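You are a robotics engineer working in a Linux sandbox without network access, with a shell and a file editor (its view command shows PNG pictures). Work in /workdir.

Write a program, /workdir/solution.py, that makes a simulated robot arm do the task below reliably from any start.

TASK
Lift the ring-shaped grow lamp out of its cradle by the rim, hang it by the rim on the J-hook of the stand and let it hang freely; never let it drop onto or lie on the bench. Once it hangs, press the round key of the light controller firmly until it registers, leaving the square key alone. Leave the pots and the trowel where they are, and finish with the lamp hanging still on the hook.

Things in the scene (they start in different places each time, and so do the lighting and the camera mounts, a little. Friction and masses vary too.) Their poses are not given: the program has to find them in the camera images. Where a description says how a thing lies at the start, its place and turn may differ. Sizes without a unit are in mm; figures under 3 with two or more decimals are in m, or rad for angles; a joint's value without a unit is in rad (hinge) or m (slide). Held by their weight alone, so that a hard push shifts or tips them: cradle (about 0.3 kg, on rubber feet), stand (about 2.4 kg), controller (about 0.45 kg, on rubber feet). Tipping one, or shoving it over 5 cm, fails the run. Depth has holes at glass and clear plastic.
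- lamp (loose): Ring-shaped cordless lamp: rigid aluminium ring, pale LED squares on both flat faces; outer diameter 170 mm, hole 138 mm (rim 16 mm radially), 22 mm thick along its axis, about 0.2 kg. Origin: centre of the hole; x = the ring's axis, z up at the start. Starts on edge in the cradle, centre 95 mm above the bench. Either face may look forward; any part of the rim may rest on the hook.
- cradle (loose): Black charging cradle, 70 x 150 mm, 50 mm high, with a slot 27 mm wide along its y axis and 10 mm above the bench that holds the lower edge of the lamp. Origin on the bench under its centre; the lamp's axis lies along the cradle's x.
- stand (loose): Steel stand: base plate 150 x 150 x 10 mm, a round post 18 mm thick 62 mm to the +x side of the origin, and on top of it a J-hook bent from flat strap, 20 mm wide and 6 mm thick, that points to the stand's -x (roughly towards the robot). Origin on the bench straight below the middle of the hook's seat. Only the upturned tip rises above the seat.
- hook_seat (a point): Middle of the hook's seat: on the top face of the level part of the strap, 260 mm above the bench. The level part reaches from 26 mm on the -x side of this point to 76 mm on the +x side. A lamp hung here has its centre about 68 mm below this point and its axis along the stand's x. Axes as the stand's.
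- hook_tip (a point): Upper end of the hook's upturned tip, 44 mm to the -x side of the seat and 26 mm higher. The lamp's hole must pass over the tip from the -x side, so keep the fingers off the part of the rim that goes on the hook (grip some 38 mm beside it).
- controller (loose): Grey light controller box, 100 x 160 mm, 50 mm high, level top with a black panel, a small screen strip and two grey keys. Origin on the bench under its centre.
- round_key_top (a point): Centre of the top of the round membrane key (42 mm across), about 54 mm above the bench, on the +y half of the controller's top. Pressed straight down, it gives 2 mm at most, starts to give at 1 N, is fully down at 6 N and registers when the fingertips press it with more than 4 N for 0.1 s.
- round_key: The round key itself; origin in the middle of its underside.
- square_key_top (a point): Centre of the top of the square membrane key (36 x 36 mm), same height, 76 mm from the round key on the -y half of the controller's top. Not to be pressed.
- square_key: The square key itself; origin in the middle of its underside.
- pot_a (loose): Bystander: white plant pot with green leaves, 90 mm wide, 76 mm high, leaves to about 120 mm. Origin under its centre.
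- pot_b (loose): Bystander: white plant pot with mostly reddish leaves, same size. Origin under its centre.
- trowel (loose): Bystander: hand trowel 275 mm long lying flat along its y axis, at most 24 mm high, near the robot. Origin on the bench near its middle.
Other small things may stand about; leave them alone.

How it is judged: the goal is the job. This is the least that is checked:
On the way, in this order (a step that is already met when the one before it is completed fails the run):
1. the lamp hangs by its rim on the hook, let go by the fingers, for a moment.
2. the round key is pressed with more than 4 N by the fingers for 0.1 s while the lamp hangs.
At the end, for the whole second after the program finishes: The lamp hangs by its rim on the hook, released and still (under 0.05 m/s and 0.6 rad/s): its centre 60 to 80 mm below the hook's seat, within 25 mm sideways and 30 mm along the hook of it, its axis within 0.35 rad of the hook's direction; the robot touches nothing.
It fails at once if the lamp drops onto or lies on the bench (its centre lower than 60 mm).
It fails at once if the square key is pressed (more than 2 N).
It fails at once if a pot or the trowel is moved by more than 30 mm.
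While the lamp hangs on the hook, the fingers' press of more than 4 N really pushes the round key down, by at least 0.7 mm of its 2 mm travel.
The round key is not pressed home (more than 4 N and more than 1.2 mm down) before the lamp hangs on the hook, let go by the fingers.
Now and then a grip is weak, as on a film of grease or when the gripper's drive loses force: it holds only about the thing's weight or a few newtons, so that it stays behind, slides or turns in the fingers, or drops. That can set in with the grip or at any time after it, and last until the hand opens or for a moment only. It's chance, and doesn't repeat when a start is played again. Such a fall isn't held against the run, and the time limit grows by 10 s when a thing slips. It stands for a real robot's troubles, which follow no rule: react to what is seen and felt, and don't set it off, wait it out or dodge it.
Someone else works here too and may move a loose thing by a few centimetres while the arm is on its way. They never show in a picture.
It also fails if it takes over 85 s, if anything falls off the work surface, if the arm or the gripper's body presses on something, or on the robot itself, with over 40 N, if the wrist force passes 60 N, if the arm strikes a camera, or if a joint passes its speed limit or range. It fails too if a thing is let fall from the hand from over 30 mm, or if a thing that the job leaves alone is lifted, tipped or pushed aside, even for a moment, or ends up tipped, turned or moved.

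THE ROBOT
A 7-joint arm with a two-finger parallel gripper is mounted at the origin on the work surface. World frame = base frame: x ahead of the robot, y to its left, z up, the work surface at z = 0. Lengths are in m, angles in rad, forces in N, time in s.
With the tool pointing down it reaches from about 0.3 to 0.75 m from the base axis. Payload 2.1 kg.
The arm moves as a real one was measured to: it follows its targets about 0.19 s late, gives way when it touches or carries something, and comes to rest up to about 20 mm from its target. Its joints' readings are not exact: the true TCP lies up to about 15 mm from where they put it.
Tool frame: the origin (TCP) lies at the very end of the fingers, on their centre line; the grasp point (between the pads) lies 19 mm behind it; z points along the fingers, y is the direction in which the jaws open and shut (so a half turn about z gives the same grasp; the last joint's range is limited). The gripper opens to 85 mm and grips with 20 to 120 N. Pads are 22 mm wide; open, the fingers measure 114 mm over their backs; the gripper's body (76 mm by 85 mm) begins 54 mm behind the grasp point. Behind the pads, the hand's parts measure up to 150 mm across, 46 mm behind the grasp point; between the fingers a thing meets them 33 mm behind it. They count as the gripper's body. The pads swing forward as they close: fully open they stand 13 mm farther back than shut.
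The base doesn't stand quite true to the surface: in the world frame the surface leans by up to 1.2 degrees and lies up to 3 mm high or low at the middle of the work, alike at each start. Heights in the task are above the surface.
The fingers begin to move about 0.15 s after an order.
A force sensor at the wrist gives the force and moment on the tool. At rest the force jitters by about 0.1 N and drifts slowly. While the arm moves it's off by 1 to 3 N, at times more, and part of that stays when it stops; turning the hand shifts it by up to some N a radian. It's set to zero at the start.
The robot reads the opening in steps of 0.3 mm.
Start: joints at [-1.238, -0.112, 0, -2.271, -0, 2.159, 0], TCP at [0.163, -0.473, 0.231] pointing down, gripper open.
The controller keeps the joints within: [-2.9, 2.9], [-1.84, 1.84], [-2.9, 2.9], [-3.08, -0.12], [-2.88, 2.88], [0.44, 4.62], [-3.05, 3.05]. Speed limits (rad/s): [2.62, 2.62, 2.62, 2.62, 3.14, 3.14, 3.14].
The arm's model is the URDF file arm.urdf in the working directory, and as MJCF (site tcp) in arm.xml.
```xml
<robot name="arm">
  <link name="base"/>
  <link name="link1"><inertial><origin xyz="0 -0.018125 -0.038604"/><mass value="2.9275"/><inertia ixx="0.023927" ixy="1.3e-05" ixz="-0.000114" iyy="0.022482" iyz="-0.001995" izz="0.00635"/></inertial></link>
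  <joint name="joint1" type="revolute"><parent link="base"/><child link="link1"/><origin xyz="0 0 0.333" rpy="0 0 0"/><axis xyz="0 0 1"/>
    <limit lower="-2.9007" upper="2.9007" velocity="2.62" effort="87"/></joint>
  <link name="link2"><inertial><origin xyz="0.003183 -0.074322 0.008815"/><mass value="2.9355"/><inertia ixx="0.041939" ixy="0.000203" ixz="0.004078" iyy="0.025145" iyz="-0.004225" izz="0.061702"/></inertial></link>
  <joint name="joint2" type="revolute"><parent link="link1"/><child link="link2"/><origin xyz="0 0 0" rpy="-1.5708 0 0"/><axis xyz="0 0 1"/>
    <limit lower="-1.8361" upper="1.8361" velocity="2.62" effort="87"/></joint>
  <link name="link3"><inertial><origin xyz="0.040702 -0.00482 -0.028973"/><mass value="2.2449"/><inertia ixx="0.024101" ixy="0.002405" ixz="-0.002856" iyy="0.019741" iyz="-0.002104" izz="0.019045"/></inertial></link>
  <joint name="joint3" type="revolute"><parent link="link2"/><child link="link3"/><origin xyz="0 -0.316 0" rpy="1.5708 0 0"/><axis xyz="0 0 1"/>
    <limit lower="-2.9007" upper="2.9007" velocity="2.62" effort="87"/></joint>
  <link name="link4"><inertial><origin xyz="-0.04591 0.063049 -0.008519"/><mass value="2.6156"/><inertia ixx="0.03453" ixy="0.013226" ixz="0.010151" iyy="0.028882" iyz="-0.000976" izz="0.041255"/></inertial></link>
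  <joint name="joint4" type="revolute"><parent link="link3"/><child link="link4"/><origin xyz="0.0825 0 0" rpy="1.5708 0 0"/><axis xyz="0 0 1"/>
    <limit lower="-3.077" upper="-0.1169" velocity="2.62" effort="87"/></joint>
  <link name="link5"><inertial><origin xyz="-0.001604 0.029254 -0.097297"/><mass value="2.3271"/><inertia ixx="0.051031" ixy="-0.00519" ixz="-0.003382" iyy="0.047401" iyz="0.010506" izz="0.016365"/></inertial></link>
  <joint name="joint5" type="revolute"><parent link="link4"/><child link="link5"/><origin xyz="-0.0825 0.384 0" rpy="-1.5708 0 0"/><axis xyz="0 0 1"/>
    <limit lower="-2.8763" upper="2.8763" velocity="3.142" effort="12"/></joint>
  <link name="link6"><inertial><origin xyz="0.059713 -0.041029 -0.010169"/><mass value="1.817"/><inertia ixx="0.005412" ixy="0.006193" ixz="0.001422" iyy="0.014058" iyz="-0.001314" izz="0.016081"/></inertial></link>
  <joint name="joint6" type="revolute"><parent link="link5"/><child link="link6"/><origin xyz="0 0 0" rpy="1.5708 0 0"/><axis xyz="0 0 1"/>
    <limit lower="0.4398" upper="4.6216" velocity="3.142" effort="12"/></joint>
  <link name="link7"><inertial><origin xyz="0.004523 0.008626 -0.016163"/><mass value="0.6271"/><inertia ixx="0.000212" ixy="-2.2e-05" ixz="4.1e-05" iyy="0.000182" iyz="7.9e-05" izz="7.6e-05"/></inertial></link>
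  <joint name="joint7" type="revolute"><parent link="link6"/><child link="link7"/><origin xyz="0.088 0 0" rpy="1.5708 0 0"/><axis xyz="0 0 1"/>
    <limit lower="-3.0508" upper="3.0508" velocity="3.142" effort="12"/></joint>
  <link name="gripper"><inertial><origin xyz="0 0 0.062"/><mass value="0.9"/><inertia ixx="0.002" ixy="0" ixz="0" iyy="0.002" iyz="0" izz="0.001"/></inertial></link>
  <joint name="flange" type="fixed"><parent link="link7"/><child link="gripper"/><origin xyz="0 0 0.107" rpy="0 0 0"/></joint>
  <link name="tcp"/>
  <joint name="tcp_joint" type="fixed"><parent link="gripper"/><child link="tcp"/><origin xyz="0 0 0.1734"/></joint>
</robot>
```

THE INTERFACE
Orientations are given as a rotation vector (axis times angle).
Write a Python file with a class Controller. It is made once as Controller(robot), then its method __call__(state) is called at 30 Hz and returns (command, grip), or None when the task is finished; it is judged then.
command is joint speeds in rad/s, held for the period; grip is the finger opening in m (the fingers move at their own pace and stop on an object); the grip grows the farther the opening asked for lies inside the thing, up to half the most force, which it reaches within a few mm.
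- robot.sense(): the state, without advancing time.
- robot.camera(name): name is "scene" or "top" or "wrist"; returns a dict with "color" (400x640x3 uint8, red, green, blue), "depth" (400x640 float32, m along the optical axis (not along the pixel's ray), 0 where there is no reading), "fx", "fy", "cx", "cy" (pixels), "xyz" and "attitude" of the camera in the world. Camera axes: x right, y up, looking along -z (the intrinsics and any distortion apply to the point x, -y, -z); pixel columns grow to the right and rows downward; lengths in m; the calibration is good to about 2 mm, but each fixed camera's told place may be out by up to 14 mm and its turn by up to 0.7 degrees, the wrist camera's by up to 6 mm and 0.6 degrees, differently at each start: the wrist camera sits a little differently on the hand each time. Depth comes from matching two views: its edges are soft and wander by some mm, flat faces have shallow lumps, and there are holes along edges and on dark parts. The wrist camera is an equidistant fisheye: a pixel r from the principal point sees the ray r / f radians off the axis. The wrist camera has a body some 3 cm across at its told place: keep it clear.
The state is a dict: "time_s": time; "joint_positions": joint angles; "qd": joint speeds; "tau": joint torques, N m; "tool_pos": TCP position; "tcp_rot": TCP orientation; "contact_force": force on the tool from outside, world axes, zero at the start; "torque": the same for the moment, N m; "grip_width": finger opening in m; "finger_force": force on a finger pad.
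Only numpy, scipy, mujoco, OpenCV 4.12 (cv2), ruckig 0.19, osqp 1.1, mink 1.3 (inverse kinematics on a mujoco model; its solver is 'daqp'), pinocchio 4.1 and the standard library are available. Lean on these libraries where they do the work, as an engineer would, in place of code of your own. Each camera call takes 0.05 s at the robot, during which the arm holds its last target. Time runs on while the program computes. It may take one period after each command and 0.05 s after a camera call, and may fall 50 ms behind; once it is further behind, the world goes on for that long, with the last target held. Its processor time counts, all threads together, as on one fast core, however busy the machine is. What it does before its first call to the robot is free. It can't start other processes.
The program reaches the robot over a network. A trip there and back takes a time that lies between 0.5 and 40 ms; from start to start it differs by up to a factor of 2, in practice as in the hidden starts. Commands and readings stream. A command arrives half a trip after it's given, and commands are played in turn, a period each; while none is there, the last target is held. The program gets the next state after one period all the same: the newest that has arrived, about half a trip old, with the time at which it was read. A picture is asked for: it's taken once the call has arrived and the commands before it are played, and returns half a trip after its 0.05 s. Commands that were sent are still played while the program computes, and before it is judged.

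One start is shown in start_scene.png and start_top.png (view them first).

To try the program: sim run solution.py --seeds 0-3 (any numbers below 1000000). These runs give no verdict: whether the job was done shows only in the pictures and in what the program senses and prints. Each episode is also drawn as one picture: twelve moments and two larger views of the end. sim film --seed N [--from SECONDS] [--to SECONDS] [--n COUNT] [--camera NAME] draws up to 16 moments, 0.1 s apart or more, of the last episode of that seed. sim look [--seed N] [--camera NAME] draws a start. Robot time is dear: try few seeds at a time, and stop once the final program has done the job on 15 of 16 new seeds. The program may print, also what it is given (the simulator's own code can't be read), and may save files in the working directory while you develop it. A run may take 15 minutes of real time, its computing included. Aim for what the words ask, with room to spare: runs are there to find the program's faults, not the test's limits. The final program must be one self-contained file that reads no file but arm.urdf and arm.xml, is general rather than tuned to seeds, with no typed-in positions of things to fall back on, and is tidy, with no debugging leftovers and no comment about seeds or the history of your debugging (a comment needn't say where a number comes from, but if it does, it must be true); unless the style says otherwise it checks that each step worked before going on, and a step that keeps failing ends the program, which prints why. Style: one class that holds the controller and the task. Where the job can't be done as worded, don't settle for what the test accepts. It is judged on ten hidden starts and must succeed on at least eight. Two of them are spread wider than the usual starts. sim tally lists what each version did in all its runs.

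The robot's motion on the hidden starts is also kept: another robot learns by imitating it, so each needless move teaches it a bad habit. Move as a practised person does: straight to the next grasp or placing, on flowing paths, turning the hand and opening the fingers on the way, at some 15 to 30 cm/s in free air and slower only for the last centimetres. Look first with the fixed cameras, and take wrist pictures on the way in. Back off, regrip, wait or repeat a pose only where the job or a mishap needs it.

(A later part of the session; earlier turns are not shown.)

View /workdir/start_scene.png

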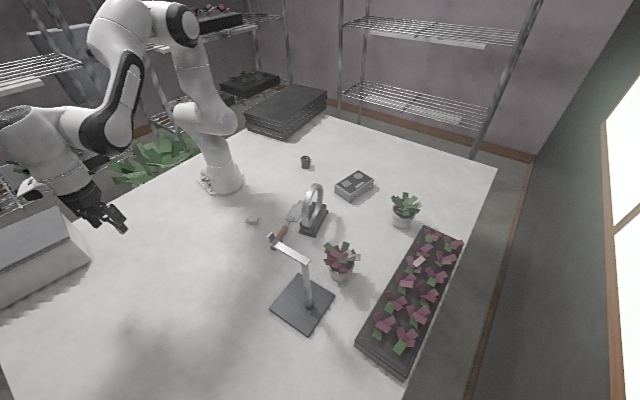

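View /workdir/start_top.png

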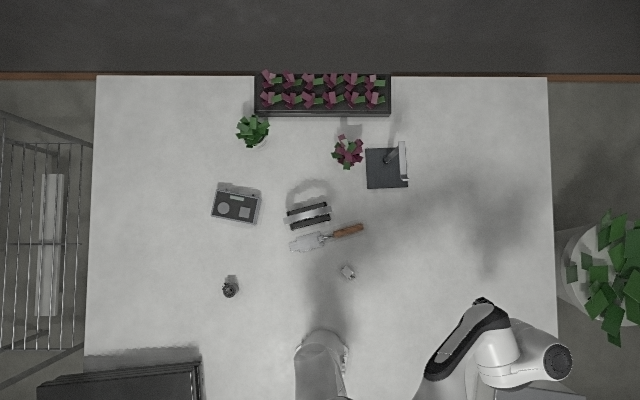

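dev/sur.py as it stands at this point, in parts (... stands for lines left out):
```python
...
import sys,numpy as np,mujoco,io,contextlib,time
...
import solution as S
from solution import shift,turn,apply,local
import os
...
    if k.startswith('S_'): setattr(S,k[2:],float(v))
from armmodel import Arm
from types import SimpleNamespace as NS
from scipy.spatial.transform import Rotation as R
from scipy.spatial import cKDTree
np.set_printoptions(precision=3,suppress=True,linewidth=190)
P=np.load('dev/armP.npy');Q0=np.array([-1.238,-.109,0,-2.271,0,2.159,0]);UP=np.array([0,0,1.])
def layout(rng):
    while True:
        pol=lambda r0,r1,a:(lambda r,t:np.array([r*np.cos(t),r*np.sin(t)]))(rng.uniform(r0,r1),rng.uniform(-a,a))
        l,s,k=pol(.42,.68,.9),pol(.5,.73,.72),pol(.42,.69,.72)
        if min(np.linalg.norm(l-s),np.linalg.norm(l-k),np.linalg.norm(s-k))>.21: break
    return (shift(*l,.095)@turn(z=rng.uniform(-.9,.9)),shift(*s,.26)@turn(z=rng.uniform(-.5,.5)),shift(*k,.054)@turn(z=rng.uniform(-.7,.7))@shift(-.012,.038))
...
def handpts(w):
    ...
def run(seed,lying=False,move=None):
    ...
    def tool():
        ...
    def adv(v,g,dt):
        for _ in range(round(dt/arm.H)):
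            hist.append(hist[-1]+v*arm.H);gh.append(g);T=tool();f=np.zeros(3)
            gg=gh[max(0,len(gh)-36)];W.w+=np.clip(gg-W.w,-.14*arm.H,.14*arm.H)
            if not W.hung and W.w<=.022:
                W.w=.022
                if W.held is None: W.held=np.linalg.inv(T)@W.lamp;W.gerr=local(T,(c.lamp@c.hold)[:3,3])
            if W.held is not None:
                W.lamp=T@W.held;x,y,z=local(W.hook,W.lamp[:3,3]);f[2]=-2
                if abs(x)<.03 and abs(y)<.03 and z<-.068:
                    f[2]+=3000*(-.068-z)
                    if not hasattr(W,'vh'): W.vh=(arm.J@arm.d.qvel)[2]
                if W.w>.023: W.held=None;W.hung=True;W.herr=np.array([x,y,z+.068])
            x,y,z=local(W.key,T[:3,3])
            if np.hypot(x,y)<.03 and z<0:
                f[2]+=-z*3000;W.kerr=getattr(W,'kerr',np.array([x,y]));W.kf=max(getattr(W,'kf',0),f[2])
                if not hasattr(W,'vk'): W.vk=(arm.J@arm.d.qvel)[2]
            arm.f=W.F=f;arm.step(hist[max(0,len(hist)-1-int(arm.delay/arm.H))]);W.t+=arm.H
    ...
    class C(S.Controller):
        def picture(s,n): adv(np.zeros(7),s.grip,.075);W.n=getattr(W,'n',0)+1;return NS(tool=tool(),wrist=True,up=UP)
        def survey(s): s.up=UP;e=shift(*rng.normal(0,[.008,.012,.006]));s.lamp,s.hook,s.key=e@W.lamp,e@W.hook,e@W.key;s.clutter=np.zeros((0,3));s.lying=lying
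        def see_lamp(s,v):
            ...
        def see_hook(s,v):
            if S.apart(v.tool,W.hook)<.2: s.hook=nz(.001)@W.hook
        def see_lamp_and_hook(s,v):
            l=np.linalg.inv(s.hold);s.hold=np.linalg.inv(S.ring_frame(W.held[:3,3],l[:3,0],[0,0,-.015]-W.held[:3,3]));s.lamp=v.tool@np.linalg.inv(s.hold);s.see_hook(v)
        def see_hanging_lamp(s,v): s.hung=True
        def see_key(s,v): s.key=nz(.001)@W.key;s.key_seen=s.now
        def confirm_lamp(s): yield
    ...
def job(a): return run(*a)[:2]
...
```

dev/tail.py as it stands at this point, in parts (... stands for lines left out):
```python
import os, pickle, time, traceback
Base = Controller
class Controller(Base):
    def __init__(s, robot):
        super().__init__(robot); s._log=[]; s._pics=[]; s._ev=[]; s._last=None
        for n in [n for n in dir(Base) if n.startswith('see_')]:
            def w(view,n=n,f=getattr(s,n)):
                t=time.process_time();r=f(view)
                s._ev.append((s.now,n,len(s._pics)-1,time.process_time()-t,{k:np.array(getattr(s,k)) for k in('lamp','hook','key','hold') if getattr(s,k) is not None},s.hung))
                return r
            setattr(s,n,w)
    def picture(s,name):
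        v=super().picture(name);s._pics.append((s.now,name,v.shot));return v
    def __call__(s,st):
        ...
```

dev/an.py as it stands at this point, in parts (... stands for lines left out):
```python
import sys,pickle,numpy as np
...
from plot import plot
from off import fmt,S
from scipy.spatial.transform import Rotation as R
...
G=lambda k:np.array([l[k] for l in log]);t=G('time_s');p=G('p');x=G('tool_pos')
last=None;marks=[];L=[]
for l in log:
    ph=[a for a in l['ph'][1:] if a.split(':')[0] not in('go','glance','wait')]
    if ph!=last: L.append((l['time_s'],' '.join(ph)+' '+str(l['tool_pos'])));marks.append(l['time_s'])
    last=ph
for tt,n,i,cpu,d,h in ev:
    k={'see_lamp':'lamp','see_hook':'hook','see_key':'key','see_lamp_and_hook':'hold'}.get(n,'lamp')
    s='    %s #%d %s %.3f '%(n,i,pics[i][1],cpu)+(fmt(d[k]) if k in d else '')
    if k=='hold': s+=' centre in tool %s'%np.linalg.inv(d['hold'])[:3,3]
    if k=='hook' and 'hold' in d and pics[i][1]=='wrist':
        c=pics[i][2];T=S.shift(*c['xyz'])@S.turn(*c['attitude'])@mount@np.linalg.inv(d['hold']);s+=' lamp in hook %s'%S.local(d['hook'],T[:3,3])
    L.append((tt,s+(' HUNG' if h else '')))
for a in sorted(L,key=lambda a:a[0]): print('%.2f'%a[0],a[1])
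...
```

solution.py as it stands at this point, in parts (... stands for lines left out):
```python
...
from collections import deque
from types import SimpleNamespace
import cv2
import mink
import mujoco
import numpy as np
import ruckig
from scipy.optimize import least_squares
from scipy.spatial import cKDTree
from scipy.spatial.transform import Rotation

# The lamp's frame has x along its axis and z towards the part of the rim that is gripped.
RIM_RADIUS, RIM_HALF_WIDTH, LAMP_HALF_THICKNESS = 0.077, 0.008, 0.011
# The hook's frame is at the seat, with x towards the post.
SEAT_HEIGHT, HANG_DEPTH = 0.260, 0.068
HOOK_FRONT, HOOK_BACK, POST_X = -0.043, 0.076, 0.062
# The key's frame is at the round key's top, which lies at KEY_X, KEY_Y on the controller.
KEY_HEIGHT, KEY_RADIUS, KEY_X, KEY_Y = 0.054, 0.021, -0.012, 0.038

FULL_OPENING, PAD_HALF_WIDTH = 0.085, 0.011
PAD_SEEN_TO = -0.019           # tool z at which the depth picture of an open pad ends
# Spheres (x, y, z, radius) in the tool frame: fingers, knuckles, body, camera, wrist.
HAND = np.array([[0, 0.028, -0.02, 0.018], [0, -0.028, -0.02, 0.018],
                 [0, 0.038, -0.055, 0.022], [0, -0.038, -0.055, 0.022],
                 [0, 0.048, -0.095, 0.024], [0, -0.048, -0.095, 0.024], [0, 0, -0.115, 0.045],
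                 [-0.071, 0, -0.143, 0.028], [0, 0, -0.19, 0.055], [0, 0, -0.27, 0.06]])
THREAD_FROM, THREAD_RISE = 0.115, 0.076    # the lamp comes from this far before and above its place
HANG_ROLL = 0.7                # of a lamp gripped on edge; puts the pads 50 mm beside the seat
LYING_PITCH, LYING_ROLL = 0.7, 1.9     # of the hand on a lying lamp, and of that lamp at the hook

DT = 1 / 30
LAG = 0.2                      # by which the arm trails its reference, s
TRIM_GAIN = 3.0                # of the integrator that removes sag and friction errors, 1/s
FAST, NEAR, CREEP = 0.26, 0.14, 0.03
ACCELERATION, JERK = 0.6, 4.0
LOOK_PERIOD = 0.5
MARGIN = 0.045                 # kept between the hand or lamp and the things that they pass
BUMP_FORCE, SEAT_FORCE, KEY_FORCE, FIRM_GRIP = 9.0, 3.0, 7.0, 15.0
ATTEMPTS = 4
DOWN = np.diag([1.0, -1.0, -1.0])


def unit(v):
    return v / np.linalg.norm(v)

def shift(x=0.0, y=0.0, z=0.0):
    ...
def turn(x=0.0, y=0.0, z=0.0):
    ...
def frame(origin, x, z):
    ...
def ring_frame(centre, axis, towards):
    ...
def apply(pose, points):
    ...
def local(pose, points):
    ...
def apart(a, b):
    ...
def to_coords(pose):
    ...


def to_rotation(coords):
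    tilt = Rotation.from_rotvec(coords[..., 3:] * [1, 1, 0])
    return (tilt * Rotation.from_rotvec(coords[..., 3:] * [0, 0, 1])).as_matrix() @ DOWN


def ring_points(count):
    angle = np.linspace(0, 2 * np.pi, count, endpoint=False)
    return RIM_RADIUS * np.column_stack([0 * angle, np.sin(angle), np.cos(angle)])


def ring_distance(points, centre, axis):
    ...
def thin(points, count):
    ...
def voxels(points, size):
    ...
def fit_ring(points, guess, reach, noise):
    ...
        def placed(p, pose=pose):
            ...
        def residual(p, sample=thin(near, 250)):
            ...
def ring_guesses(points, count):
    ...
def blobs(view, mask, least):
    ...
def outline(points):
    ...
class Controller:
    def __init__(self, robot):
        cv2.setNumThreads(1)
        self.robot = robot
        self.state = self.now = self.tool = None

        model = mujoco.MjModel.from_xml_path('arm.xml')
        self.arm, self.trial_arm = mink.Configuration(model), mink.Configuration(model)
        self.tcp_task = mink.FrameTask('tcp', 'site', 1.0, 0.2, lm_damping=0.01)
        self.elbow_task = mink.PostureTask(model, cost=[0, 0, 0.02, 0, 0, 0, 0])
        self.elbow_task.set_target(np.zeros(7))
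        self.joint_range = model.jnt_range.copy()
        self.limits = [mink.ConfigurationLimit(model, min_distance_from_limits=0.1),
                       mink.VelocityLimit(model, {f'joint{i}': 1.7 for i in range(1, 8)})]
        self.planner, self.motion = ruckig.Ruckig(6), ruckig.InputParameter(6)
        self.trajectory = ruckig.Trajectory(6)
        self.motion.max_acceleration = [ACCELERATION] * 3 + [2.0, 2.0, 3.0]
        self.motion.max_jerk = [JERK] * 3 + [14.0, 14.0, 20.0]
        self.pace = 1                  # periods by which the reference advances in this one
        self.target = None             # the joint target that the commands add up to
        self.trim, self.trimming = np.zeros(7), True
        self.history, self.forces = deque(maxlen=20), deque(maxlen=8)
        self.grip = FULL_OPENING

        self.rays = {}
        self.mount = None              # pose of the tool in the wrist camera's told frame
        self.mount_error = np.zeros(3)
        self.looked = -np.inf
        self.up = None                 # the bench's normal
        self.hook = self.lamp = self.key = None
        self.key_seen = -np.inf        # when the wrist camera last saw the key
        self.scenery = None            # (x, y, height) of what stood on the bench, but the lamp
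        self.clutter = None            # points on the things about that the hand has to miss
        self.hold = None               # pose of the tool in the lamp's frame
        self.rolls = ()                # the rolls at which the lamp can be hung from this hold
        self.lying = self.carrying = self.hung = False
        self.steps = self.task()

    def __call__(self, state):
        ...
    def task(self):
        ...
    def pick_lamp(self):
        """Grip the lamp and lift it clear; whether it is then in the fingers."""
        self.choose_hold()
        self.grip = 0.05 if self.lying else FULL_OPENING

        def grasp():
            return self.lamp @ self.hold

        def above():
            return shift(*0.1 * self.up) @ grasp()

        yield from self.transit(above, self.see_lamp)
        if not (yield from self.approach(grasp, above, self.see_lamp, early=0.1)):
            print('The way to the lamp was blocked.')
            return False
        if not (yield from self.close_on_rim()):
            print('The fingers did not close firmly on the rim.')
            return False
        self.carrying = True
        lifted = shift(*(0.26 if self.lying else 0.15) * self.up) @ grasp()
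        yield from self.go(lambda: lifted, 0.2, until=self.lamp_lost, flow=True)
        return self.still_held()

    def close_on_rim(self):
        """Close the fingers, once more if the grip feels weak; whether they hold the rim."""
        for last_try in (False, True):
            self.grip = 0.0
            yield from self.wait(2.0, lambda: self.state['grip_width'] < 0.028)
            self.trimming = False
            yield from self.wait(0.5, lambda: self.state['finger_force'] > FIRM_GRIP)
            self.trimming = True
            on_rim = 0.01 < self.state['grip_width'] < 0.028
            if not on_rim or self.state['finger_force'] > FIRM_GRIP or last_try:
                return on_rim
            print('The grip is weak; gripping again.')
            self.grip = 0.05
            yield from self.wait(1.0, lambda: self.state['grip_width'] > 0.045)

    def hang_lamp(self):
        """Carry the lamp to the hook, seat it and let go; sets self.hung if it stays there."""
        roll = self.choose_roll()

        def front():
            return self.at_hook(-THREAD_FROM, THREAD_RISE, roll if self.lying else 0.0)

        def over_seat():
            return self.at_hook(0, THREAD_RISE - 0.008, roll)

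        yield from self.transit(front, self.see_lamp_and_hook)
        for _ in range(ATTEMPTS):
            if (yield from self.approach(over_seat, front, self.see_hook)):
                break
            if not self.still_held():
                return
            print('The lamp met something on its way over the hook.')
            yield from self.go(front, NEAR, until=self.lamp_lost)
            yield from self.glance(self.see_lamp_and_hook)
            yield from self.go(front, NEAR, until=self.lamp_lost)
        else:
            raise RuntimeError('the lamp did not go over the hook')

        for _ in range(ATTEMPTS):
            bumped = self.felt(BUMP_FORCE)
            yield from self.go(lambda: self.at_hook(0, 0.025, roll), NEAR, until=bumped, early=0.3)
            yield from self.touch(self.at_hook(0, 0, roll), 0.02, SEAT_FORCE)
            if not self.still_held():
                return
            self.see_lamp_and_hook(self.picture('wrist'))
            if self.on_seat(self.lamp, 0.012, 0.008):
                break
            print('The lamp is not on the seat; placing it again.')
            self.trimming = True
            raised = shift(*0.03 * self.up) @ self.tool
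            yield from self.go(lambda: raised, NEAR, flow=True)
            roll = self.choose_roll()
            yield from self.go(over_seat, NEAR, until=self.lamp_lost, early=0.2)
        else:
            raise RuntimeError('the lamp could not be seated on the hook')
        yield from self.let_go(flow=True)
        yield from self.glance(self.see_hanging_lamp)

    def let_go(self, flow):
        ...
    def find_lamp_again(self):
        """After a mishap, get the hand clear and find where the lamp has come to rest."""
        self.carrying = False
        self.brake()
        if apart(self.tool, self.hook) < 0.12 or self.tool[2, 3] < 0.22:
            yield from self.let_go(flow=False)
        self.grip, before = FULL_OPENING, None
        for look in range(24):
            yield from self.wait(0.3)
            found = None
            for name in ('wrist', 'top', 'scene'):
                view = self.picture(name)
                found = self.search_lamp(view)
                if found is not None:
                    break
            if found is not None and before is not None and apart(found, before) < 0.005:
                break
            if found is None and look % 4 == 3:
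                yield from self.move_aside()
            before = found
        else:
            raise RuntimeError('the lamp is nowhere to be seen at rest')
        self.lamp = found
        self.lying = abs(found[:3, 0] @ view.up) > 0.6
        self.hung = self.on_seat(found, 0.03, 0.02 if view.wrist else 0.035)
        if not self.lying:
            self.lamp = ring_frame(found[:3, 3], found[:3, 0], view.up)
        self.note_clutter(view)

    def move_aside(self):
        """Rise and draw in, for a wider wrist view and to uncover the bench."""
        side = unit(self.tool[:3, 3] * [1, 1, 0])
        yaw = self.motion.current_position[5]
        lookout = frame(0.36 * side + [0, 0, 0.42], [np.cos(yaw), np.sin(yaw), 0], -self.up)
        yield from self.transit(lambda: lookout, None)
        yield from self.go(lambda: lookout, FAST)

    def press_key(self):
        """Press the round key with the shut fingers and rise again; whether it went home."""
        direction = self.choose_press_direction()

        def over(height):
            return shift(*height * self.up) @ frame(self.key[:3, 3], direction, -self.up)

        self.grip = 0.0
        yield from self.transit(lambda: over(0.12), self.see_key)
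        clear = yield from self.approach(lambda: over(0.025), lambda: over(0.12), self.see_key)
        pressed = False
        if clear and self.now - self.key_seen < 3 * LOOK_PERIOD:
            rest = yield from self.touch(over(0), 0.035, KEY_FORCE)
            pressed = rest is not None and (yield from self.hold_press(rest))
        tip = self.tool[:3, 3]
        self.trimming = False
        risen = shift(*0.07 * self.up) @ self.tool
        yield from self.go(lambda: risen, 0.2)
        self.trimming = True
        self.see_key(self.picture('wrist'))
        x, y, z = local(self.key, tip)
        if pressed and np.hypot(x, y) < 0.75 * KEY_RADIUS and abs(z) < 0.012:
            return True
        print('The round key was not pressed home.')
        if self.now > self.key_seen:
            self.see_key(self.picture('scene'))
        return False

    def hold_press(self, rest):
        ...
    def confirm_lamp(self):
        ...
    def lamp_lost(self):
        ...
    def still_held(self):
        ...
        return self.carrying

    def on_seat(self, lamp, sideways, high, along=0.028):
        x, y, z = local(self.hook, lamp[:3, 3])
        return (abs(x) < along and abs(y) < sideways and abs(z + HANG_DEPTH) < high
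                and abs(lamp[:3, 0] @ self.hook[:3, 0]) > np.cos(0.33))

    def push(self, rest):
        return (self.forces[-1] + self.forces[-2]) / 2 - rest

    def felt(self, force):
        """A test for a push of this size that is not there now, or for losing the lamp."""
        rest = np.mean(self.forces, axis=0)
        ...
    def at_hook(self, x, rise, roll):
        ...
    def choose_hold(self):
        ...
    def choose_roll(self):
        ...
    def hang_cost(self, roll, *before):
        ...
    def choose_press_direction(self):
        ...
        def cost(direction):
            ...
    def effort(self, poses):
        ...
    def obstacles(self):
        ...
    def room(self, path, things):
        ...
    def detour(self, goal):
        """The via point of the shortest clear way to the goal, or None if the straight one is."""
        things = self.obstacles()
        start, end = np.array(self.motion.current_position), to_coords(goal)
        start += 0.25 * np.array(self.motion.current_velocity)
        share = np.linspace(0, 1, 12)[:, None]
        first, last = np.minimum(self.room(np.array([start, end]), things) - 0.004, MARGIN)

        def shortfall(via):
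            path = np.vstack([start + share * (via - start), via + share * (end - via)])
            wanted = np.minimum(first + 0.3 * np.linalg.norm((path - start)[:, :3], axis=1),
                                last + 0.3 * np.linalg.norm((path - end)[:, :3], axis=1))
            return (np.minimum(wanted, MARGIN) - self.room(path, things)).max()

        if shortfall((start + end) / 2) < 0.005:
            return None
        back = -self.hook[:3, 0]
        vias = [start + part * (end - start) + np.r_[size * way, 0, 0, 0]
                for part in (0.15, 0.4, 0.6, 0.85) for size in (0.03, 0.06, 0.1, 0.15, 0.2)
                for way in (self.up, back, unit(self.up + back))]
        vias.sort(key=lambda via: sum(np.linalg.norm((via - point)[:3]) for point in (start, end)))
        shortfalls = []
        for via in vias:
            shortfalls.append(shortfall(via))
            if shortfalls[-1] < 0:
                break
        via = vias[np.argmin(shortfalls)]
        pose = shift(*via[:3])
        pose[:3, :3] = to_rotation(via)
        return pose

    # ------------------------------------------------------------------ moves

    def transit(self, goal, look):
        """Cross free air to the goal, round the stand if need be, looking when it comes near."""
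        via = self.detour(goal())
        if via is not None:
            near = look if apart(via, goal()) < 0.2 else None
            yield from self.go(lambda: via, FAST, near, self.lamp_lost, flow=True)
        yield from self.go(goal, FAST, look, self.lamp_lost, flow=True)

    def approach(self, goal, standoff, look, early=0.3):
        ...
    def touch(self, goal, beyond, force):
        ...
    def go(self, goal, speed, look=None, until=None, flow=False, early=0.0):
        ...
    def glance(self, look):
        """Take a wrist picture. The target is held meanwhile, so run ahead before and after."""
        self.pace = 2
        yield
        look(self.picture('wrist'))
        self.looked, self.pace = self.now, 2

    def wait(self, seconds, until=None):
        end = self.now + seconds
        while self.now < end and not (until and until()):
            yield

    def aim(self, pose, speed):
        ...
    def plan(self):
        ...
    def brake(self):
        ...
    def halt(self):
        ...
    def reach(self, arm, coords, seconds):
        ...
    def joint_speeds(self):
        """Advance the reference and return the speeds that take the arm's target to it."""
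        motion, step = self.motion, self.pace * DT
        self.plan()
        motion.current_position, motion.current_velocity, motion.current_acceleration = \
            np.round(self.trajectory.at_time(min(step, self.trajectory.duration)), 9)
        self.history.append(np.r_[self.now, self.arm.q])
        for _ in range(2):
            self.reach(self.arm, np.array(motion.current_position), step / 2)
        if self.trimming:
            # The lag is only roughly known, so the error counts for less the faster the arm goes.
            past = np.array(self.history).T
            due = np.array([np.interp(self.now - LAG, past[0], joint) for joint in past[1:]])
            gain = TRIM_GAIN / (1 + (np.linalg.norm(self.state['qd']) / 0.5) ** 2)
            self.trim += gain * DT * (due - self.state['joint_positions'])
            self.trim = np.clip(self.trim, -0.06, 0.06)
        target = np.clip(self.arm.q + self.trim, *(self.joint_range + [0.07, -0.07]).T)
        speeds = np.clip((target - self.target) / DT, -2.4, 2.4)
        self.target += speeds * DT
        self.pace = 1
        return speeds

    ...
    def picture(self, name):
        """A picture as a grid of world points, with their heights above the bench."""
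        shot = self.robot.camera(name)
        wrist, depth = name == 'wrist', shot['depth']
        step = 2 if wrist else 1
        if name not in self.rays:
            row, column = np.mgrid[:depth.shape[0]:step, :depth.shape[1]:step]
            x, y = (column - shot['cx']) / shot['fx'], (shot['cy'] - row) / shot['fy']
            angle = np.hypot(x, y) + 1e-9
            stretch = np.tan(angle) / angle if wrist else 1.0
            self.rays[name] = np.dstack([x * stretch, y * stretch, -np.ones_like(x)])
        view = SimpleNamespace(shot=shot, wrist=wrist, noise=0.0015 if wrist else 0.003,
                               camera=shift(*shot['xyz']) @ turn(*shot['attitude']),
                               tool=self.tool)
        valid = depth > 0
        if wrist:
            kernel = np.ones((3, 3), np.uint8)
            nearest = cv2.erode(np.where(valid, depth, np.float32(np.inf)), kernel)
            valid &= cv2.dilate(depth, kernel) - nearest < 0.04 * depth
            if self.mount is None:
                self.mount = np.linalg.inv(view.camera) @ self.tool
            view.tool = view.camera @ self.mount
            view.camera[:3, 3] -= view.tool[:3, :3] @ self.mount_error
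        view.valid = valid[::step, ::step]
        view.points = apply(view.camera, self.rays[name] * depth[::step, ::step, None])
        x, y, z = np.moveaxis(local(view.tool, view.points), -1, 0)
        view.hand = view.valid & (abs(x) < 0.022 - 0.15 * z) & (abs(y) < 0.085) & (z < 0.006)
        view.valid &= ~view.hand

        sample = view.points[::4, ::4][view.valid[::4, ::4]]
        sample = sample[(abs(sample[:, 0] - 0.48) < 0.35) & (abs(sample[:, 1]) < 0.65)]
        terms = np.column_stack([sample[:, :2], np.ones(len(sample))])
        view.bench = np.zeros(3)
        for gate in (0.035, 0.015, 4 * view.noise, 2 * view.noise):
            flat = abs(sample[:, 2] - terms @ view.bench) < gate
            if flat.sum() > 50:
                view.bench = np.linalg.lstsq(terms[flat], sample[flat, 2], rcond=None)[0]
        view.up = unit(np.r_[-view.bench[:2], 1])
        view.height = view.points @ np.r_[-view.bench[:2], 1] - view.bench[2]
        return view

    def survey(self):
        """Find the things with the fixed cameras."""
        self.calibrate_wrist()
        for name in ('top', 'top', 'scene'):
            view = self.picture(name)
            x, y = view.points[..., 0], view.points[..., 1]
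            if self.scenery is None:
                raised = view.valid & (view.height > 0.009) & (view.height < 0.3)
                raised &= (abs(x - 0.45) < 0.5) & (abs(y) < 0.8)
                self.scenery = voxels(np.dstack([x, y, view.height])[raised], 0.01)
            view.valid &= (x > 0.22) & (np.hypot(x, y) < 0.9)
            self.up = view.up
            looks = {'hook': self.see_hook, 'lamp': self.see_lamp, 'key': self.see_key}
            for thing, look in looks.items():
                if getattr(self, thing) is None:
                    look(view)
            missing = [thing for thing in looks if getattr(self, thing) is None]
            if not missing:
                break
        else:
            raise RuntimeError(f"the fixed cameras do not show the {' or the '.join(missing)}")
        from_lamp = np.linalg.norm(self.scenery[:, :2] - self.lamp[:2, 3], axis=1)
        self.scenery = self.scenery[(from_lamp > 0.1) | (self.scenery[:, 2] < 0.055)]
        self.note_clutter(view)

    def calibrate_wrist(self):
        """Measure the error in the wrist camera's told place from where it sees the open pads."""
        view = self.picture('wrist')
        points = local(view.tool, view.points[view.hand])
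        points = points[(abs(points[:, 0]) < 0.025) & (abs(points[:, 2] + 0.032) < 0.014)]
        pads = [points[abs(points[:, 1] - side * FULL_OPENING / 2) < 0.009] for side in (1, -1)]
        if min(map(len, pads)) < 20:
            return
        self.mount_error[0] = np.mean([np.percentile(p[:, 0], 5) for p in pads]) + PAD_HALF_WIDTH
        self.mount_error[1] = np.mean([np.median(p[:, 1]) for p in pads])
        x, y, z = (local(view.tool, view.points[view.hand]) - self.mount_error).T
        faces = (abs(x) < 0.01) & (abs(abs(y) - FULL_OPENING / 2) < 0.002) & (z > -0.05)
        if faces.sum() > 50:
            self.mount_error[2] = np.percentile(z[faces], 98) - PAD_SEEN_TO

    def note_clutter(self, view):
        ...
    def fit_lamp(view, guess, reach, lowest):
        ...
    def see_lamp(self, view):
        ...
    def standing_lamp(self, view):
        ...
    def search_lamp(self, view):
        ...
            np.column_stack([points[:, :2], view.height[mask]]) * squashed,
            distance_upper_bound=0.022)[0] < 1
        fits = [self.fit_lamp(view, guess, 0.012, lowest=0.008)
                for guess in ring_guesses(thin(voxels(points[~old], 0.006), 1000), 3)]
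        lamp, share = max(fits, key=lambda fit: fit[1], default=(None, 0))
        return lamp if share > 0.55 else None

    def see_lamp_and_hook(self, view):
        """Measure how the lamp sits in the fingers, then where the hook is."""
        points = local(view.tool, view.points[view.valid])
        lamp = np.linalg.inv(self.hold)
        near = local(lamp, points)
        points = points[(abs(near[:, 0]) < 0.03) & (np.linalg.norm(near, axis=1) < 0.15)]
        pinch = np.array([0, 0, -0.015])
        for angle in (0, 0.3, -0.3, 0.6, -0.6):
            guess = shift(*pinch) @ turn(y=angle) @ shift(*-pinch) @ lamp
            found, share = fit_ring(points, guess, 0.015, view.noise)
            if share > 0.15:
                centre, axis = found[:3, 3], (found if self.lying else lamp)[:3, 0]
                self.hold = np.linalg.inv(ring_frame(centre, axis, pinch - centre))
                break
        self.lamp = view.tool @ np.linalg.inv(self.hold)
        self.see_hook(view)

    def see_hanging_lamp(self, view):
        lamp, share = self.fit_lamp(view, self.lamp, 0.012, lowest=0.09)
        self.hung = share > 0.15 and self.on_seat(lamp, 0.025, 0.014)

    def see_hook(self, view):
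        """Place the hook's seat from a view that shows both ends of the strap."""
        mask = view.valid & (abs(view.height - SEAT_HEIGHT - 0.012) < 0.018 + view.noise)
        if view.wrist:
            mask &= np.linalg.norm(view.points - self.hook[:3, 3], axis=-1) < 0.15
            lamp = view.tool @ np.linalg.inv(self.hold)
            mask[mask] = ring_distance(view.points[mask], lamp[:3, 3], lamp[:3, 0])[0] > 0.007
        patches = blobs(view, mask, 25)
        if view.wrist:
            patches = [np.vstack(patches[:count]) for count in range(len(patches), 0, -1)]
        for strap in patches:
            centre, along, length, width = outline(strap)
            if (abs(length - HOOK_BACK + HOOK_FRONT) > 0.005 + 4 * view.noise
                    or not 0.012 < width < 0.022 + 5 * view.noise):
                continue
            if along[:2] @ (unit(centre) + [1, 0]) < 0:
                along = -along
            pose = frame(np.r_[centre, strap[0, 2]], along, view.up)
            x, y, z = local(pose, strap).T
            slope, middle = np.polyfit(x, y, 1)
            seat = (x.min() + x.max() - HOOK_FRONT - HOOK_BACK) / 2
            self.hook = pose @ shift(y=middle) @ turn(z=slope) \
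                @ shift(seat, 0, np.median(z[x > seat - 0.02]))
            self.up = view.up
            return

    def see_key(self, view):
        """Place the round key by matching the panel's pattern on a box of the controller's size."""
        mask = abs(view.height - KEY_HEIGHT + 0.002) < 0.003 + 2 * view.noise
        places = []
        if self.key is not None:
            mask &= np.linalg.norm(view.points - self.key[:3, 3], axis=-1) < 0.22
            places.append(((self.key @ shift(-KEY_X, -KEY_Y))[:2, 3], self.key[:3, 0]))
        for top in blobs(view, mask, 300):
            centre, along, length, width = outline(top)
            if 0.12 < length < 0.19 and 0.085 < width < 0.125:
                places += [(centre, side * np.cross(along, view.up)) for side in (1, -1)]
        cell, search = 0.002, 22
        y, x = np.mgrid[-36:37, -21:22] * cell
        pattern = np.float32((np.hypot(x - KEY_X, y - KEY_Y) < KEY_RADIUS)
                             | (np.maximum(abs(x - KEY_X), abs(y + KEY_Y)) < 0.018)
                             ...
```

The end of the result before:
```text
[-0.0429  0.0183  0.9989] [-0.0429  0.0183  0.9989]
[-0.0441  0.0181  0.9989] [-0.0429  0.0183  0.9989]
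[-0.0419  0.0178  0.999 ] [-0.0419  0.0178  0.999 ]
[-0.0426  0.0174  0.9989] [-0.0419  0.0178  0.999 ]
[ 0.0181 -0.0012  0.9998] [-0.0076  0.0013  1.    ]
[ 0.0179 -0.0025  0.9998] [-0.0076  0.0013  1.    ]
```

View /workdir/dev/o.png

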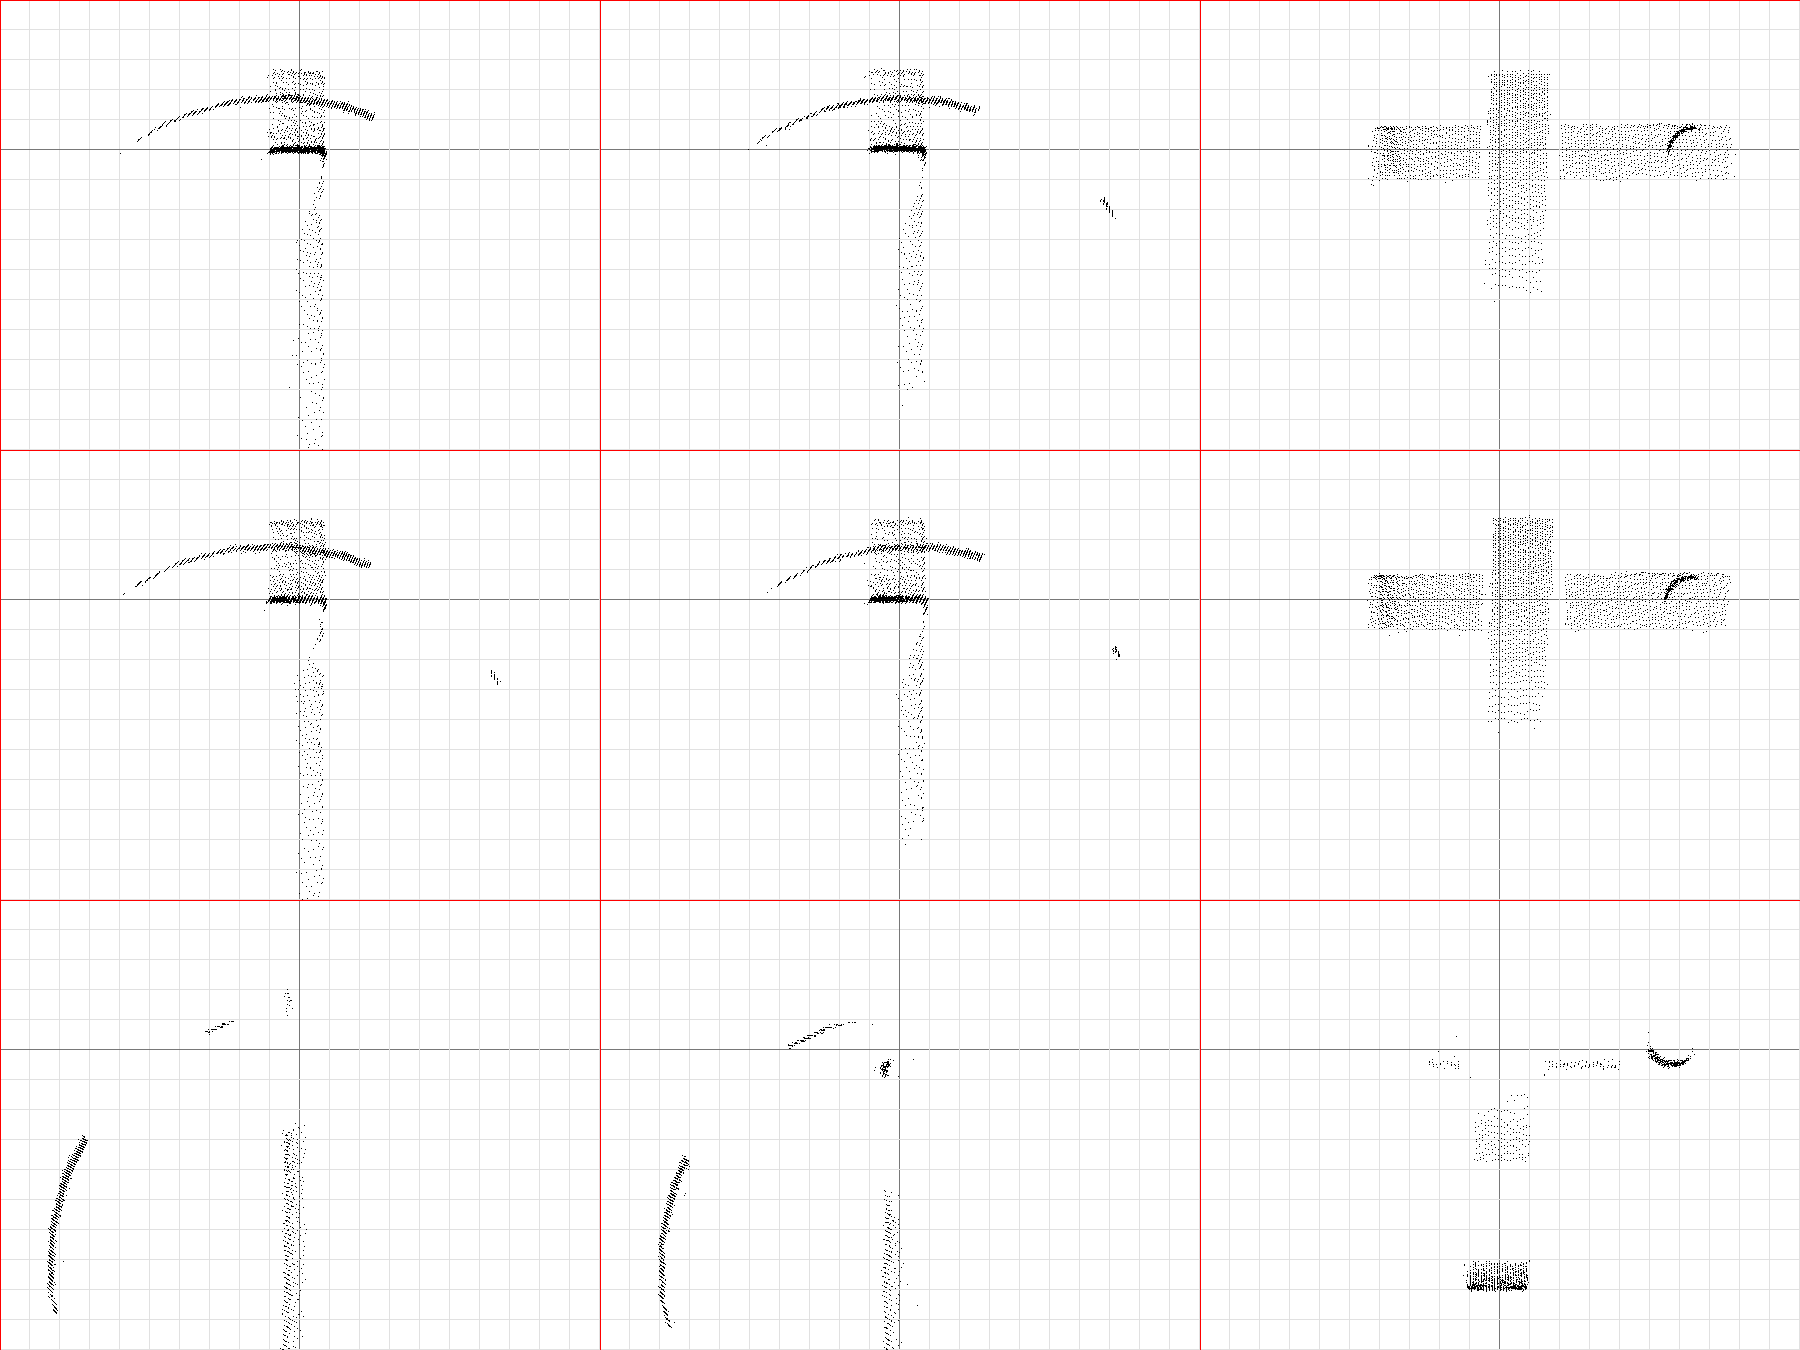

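```bash
cd /workdir; python - <<'E'
s=open('solution.py').read()
def rep(a,b,n=1):
    global s
    assert s.count(a)>=1,a
    s=s.replace(a,b)
def cut(a,b,new):
    global s
    i=s.index(a);j=s.index(b,i);s=s[:i]+new+s[j:]
rep("MARGIN = 0.045 ","MARGIN = 0.06  ")
rep("0.26, 0.14, 0.03","0.26, 0.14, 0.035")
rep("TRIM_GAIN = 3.0 ","STICTION = np.array([0.004, 0.01, 0.004, 0.016, 0.018, 0.024, 0.012])   # dead bands, rad\nTRIM_GAIN = 3.0 ")
rep("HOOK_FRONT, HOOK_BACK, POST_X = -0.043, 0.076, 0.062","HOOK_FRONT, HOOK_BACK, POST_X, POST_RADIUS = -0.043, 0.076, 0.062, 0.009")
rep('''def ring_points(''','''def to_pose(coords):
    pose = shift(*coords[:3])
    pose[:3, :3] = to_rotation(coords)
    return pose


def ring_points(''')
cut("        via = vias[np.argmin","    # ---","        return to_pose(vias[np.argmin(shortfalls)])\n\n")
rep("        self.trim, self.trimming = np.zeros(7), True\n","        self.trim, self.trimming = np.zeros(7), True\n        self.heading = np.zeros(7)     # the way each joint last turned, from -1 to 1\n")
rep("""        target = np.clip(self.arm.q + self.trim, *(self.joint_range + [0.07, -0.07]).T)
""","""        self.heading = np.clip(self.heading + (self.arm.q - self.history[-1][1:]) / STICTION * HG, -1, 1)
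        target = self.arm.q + self.trim + SG * STICTION * self.heading
        target = np.clip(target, *(self.joint_range + [0.07, -0.07]).T)
""")
rep("ATTEMPTS = 4","HG, SG, LIFT = 2, 1, 0.2\nATTEMPTS = 4")
rep("go(lambda: lifted, 0.2,","go(lambda: lifted, LIFT,")
# moves
cut("    def transit(self","    def wait(self",'''    def transit(self, goal, watch=None):
        """Cross free air to goal(), round the stand if need be."""
        via = self.detour(goal())
        if via is not None:
            yield from self.go(lambda: via, FAST, watch, self.lamp_lost, flow=True)
        yield from self.go(goal, FAST, watch, self.lamp_lost, flow=True)

    def approach(self, goal, standoff, watch, early=0.3):
        """Close in on goal(), lining up afresh if it jumps; False after a bump or a slip."""
        bumped, recent = self.felt(BUMP_FORCE), deque([goal()], maxlen=2)

        def jumped():
            recent.append(goal())
            return apart(*recent) > 0.015

        def lined_up():
            return to_pose(0.75 * to_coords(standoff()) + 0.25 * to_coords(goal()))

        for _ in range(ATTEMPTS):
            if not (yield from self.go(goal, NEAR, watch, lambda: bumped() or jumped(),
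                                       early=early)):
                return True
            if bumped() or (yield from self.go(lined_up, NEAR, watch, bumped, flow=True)):
                break
            recent.append(goal())
        self.brake()
        return False

    def touch(self, goal, watch, beyond, force):
        """Come down on goal(), slowing to a creep, and go on until something pushes back.

        Returns the force reading from before the touch, or None if nothing was met.
        """
        rest, looked = np.mean(self.forces, axis=0), False
        while not self.lamp_lost():
            gap = (self.tool - goal())[:3, 3] @ self.up
            if self.push(rest) @ self.up > force + np.clip(200 * (gap - 0.005), 0, 4):
                self.halt()
                return rest
            if gap > 0.007:
                rest = np.mean(self.forces, axis=0)
            self.trimming = gap > 0.003
            left = self.motion.current_position[:3] - goal()[:3, 3]
            aside = np.linalg.norm(np.cross(left, self.up))
            height = 0.008 if aside > 0.004 else -beyond
            self.aim(shift(*height * self.up) @ goal(),
                     np.clip(2.6 * max(left @ self.up, aside), CREEP, NEAR))
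            if self.trajectory.duration < DT:
                break
            if gap < 0.05 and not looked:
                looked = True
                yield from self.glance(self.see[watch])
            else:
                yield
        self.halt()
        return None

    def go(self, goal, speed, watch=None, until=None, flow=False, early=0.0):
        """Head for goal() while watching a thing; True if until() cuts the move short.

        The move hands over to the next one `early` seconds before it would end or, with flow,
        where it would have to start braking, so that the corner is rounded.
        """
        motion = self.motion
        while True:
            self.aim(goal(), speed)
            if until and until():
                return True
            left = np.array(motion.target_position) - motion.current_position
            pace = np.linalg.norm(motion.current_velocity[:3])
            braking = pace * (pace / ACCELERATION + ACCELERATION / JERK) / 2
            if self.trajectory.duration < early + DT or (
                    flow and np.linalg.norm(left[:3]) < braking + 0.008
                    and np.linalg.norm(left[3:]) < 0.45):
                return False
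            if watch and self.now - self.looked > LOOK_PERIOD and self.in_view(watch):
                yield from self.glance(self.see[watch])
            else:
                yield

    def glance(self, see):
        """Take a wrist picture. The target is held meanwhile, so run ahead before and after."""
        self.pace = 2
        yield
        see(self.picture('wrist'))
        self.looked, self.pace = self.now, 2

''')
rep("""    def push(self, rest):""",'''    def in_view(self, thing):
        """Whether the thing is near, in the wrist camera's field and not behind the hand."""
        point = getattr(self, thing)[:3, 3] + (0.04 * self.up if thing == 'lamp' else 0)
        x, y, z = self.mount[:3, :3] @ local(self.tool, point) + self.mount[:3, 3]
        lowest = -0.33 if thing == 'lamp' else -0.2
        return (z < 0 and np.hypot(x, y) < 0.3 and abs(x) < -1.1 * z and lowest < y / -z < 0.65
                and apart(self.tool, getattr(self, thing)) > 0.075)

    def push(self, rest):''')
rep("        self.steps = self.task()","        self.see = {'lamp': self.see_lamp, 'hook': self.see_hook, 'key': self.see_key}\n        self.steps = self.task()")
rep("self.transit(above, self.see_lamp)","self.transit(above, 'lamp')")
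rep("above, self.see_lamp, early","above, 'lamp', early")
rep("self.transit(front, self.see_lamp_and_hook)","self.transit(front, 'hook')")
rep("front, self.see_hook))","front, 'hook'))")
rep("""            yield from self.glance(self.see_lamp_and_hook)
""","""            yield from self.glance(self.see_hook)
""")
rep("self.touch(self.at_hook(0, 0, roll), 0.02","self.touch(lambda: self.at_hook(0, 0, roll), 'hook', 0.02")
rep("            self.see_lamp_and_hook(self.picture('wrist'))\n","            view = self.picture('wrist')\n            self.see_held_lamp(view)\n            self.see_hook(view)\n")
rep("self.transit(lambda: lookout, None)","self.transit(lambda: lookout)")
rep("over(0.12), self.see_key)","over(0.12), 'key')")
rep("self.touch(over(0), 0.035","self.touch(lambda: over(0), 'key', 0.035")
rep("""            looks = {'hook': self.see_hook, 'lamp': self.see_lamp, 'key': self.see_key}
            for thing, look in looks.items():
                if getattr(self, thing) is None:
                    look(view)
            missing = [thing for thing in looks if""","""            for thing, see in self.see.items():
                if getattr(self, thing) is None:
                    see(view)
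            missing = [thing for thing in self.see if""")
rep('''    def see_lamp_and_hook(self, view):
        """Measure how the lamp sits in the fingers, then where the hook is."""''','''    def see_held_lamp(self, view):
        """Measure how the lamp sits in the fingers."""''')
rep("""        self.lamp = view.tool @ np.linalg.inv(self.hold)
        self.see_hook(view)
""","""        self.lamp = view.tool @ np.linalg.inv(self.hold)
""")
cut("    def see_hook(self","        for strap in patches",'''    def see_hook(self, view):
        """Place the hook's seat from both ends of the strap or, if one is hidden, from the post."""
        stand = view.valid & (abs(view.height - 0.2) < 0.1)
        if self.hook is not None:
            stand &= np.linalg.norm((view.points - self.hook[:3, 3])[..., :2], axis=-1) < 0.15
        if view.wrist:
            # Once the roll has begun the hold is kept, or the hand would chase a turning lamp.
            if self.lying or view.tool[:3, 2] @ view.up < -0.98:
                self.see_held_lamp(view)
            lamp = view.tool @ np.linalg.inv(self.hold)
            stand[stand] = ring_distance(view.points[stand], lamp[:3, 3], lamp[:3, 0])[0] > 0.007
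        patches = blobs(view, stand & (view.height > SEAT_HEIGHT - 0.006 - view.noise), 25)
        if view.wrist:
            patches = [np.vstack(patches[:count]) for count in range(len(patches), 0, -1)]
''')
rep("""            self.up = view.up
            return

    def see_key""","""            self.up = view.up
            return
        if view.wrist:
            self.see_post(view, view.points[stand & (abs(view.height - 0.195) < 0.05)])

    def see_post(self, view, points):
        offsets = local(self.hook, points)[:, :2] - [POST_X, 0]
        offsets = offsets[np.linalg.norm(offsets, axis=1) < 0.06]
        if len(offsets) < 60:
            return
        face = np.median(offsets, axis=0)
        if np.percentile(np.linalg.norm(offsets - face, axis=1), 80) > 1.2 * POST_RADIUS:
            return
        away = unit([POST_X, 0] + face - local(self.hook, view.camera[:3, 3])[:2])
        hook = self.hook @ shift(*face + 0.85 * POST_RADIUS * away)
        hook[2, 3] = view.bench @ np.r_[hook[:2, 3], 1] + SEAT_HEIGHT
        self.hook = hook

    def see_key""")
# fixed cameras: level to the bench; second look
rep("""        view.up = unit(np.r_[-view.bench[:2], 1])
        view.height = view.points @ np.r_[-view.bench[:2], 1] - view.bench[2]
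""","""        view.up = unit(np.r_[-view.bench[:2], 1])
        view.height = view.points @ np.r_[-view.bench[:2], 1] - view.bench[2]
        if not wrist:
            # The bench lies nearer to z = 0 than a fixed camera's told pose would have it.
            sunk = view.bench @ [0.55, 0, 1]
            view.points[..., 2] -= sunk
            view.camera[2, 3] -= sunk
            view.bench[2] -= sunk
""")
rep("""        view.valid = valid[::step, ::step]
""","""        elif name == 'top':
            view.camera[:3, 3] -= self.top_error
        view.valid = valid[::step, ::step]
""")
rep("        self.mount_error = np.zeros(3)\n","        self.mount_error, self.top_error = np.zeros(3), np.zeros(3)\n        self.lamp_at_start = None      # where the survey put the lamp's centre\n")
rep("""        self.note_clutter(view)

    def calibrate_wrist""",'''        self.note_clutter(view)
        self.lamp_at_start = self.lamp[:3, 3]

    def review(self):
        """Look again for things that were moved, the top camera now set right by the lamp."""
        if self.lamp_at_start is not None:
            error = (self.lamp_at_start - self.lamp[:3, 3]) * [1, 1, 0]
            self.top_error = error / max(1, np.linalg.norm(error) / 0.035)
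            self.hook, self.key = (shift(*-self.top_error) @ pose for pose in (self.hook, self.key))
            self.scenery, self.clutter = self.scenery - self.top_error, self.clutter - self.top_error
            self.lamp_at_start = None
        view = self.picture('top')
        self.see_hook(view)
        self.see_key(view)

    def calibrate_wrist''')
rep("""        if not (yield from self.close_on_rim()):""","""        self.grip = 0.0
        yield from self.wait(0.25)
        self.review()
        if not (yield from self.close_on_rim()):""")
open('solution.py','w').write(s)

s=open('dev/sur.py').read()
rep("def see_lamp_and_hook(s,v):","def review(s): s.picture('top');s.hook=nz(.006)@W.hook;s.key=nz(.006)@W.key\n        def see_held_lamp(s,v):")
rep(";s.see_hook(v)","")
rep("            if S.apart(v.tool,W.hook)<.2: s.hook=nz(.001)@W.hook","            s.hook=nz(.001)@W.hook\n            if lying or v.tool[2,2]<-.98: s.see_held_lamp(v)")
rep("def survey(s): s.up=UP;","def survey(s): s.mount=MOUNT;s.up=UP;")
rep("def layout","import pickle;MOUNT=pickle.load(open('data/run0.pkl','rb'))[3]\ndef layout")
rep("f[2]=-2\n","f[2]=-2\n                if W.lamp[2,3]<.135 and W.t<9 and not lying: W.dev=max(getattr(W,'dev',0),abs(local(W.l0,apply(W.lamp,np.array([0,0,-.08])))[0]))\n")
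rep("W.held=np.linalg.inv(T)@W.lamp;","W.held=np.linalg.inv(T)@W.lamp;W.l0=W.lamp;")
rep("stall=","dev=g('dev')[0],stall=")
open('dev/sur.py','w').write(s)
s=open('dev/tail.py').read()
rep("            setattr(s,n,w)\n","            setattr(s,n,w)\n        s.see={k:getattr(s,'see_'+k) for k in s.see}\n")
open('dev/tail.py','w').write(s)
s=open('dev/an.py').read()
rep("'see_lamp_and_hook':'hold'","'see_held_lamp':'hold','see_post':'hook'")
open('dev/an.py','w').write(s)
E
export OMP_NUM_THREADS=1; for c in "0 2 .2" ".6 2 .2" "1 2 .2" "1 4 .2" "1 2 .12"; do set -- $c; echo $c; S_SG=$1 S_HG=$2 S_LIFT=$3 python dev/sur.py 40 | grep -E "^ *(T|g|h|k|dev|vh|vk|stall|[0-9]+) " | cut -c1-60; done
```

```text
0 2 .2
    T [13.625 14.248 15.754 17.983 18.508] argmin [15 23  0]
    g [2.853 3.494 4.585 5.802 5.954] argmin [24 25 32] argm
    h [1.208 1.598 2.93  4.272 7.06 ] argmin [39  3 26] argm
    k [0.175 0.661 2.022 3.481 3.945] argmin [ 4 24  5] argm
   vh [32.323 34.432 39.886 55.914 59.296] argmin [33  9 30]
   vk [33.247 35.425 40.769 47.745 51.564] argmin [28 20 12]
  dev [0.382 0.865 2.98  5.297 6.802] argmin [ 9 23  7] argm
stall [0.    0.    0.    0.168 0.233] argmin [1 2 3] argmax 
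.6 2 .2
    T [13.442 14.291 15.754 18.027 18.542] argmin [15 23 22]
    g [ 2.841  2.887  3.99   7.448 11.062] argmin [37 32  6]
    h [1.29  1.475 2.143 4.532 5.74 ] argmin [27 22 39] argm
    k [0.244 0.425 1.953 3.102 3.156] argmin [16  8  5] argm
   vh [26.981 29.953 36.469 51.39  57.762] argmin [31  6 36]
   vk [34.158 35.647 41.749 48.36  49.672] argmin [12 20 15]
  dev [ 0.71   1.039  3.17  10.374 14.474] argmin [24 18 23]
stall [0.    0.    0.05  0.235 0.3  ] argmin [1 2 6] argmax 
1 2 .2
    T [13.508 14.304 15.667 18.142 18.542] argmin [15 23 22]
    g [ 2.244  2.491  4.044 10.344 13.788] argmin [37 28 13]
    h [1.093 1.196 2.253 5.005 5.405] argmin [22 18 31] argm
    k [0.321 0.946 2.099 3.988 4.598] argmin [16 26 32] argm
   vh [25.934 32.277 38.742 52.256 55.287] argmin [25 30 26]
   vk [34.151 34.775 41.677 51.868 54.897] argmin [20 12 14]
  dev [ 0.244  1.059  3.302 14.542 27.956] argmin [24 28 17]
stall [0.    0.    0.133 0.303 0.4  ] argmin [5 7 4] argmax 
1 4 .2
9 The round key was not pressed home. | Done: the round key 
14 The round key was not pressed home. | Done: the round key
36 The round key was not pressed home. | Done: the round key
    T [13.442 14.139 15.8   19.303 22.1  ] argmin [15 22 23]
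    g [ 2.27   2.766  4.396 14.591 16.033] argmin [37 13  6]
    h [1.004 1.223 2.156 4.84  5.767] argmin [38 22 20] argm
    k [1.147 1.246 2.496 4.192 4.37 ] argmin [16  0 19] argm
   vh [26.323 27.727 38.09  56.658 60.179] argmin [23 25 31]
   vk [27.873 33.22  40.594 49.418 52.68 ] argmin [24  8 14]
  dev [ 0.183  0.905  4.456 26.937 27.907] argmin [14 24 34]
stall [0.    0.    0.15  0.303 0.367] argmin [ 1  7 25] argm
1 2 .12
    T [14.008 14.757 16.146 18.68  18.975] argmin [15 23 22]
    g [ 2.244  2.491  4.044 10.344 13.788] argmin [37 28 13]
    h [1.192 1.488 2.256 4.159 4.823] argmin [ 2  1 12] argm
    k [0.381 0.774 1.936 3.161 5.121] argmin [26 20  8] argm
   vh [30.685 32.567 39.607 56.986 57.648] argmin [26 25 34]
   vk [35.306 35.812 42.218 51.611 55.115] argmin [12 36 28]
  dev [ 0.244  1.033  3.899 13.818 27.179] argmin [24 28 38]
stall [0.    0.    0.133 0.337 0.4  ] argmin [7 5 9] argmax
```

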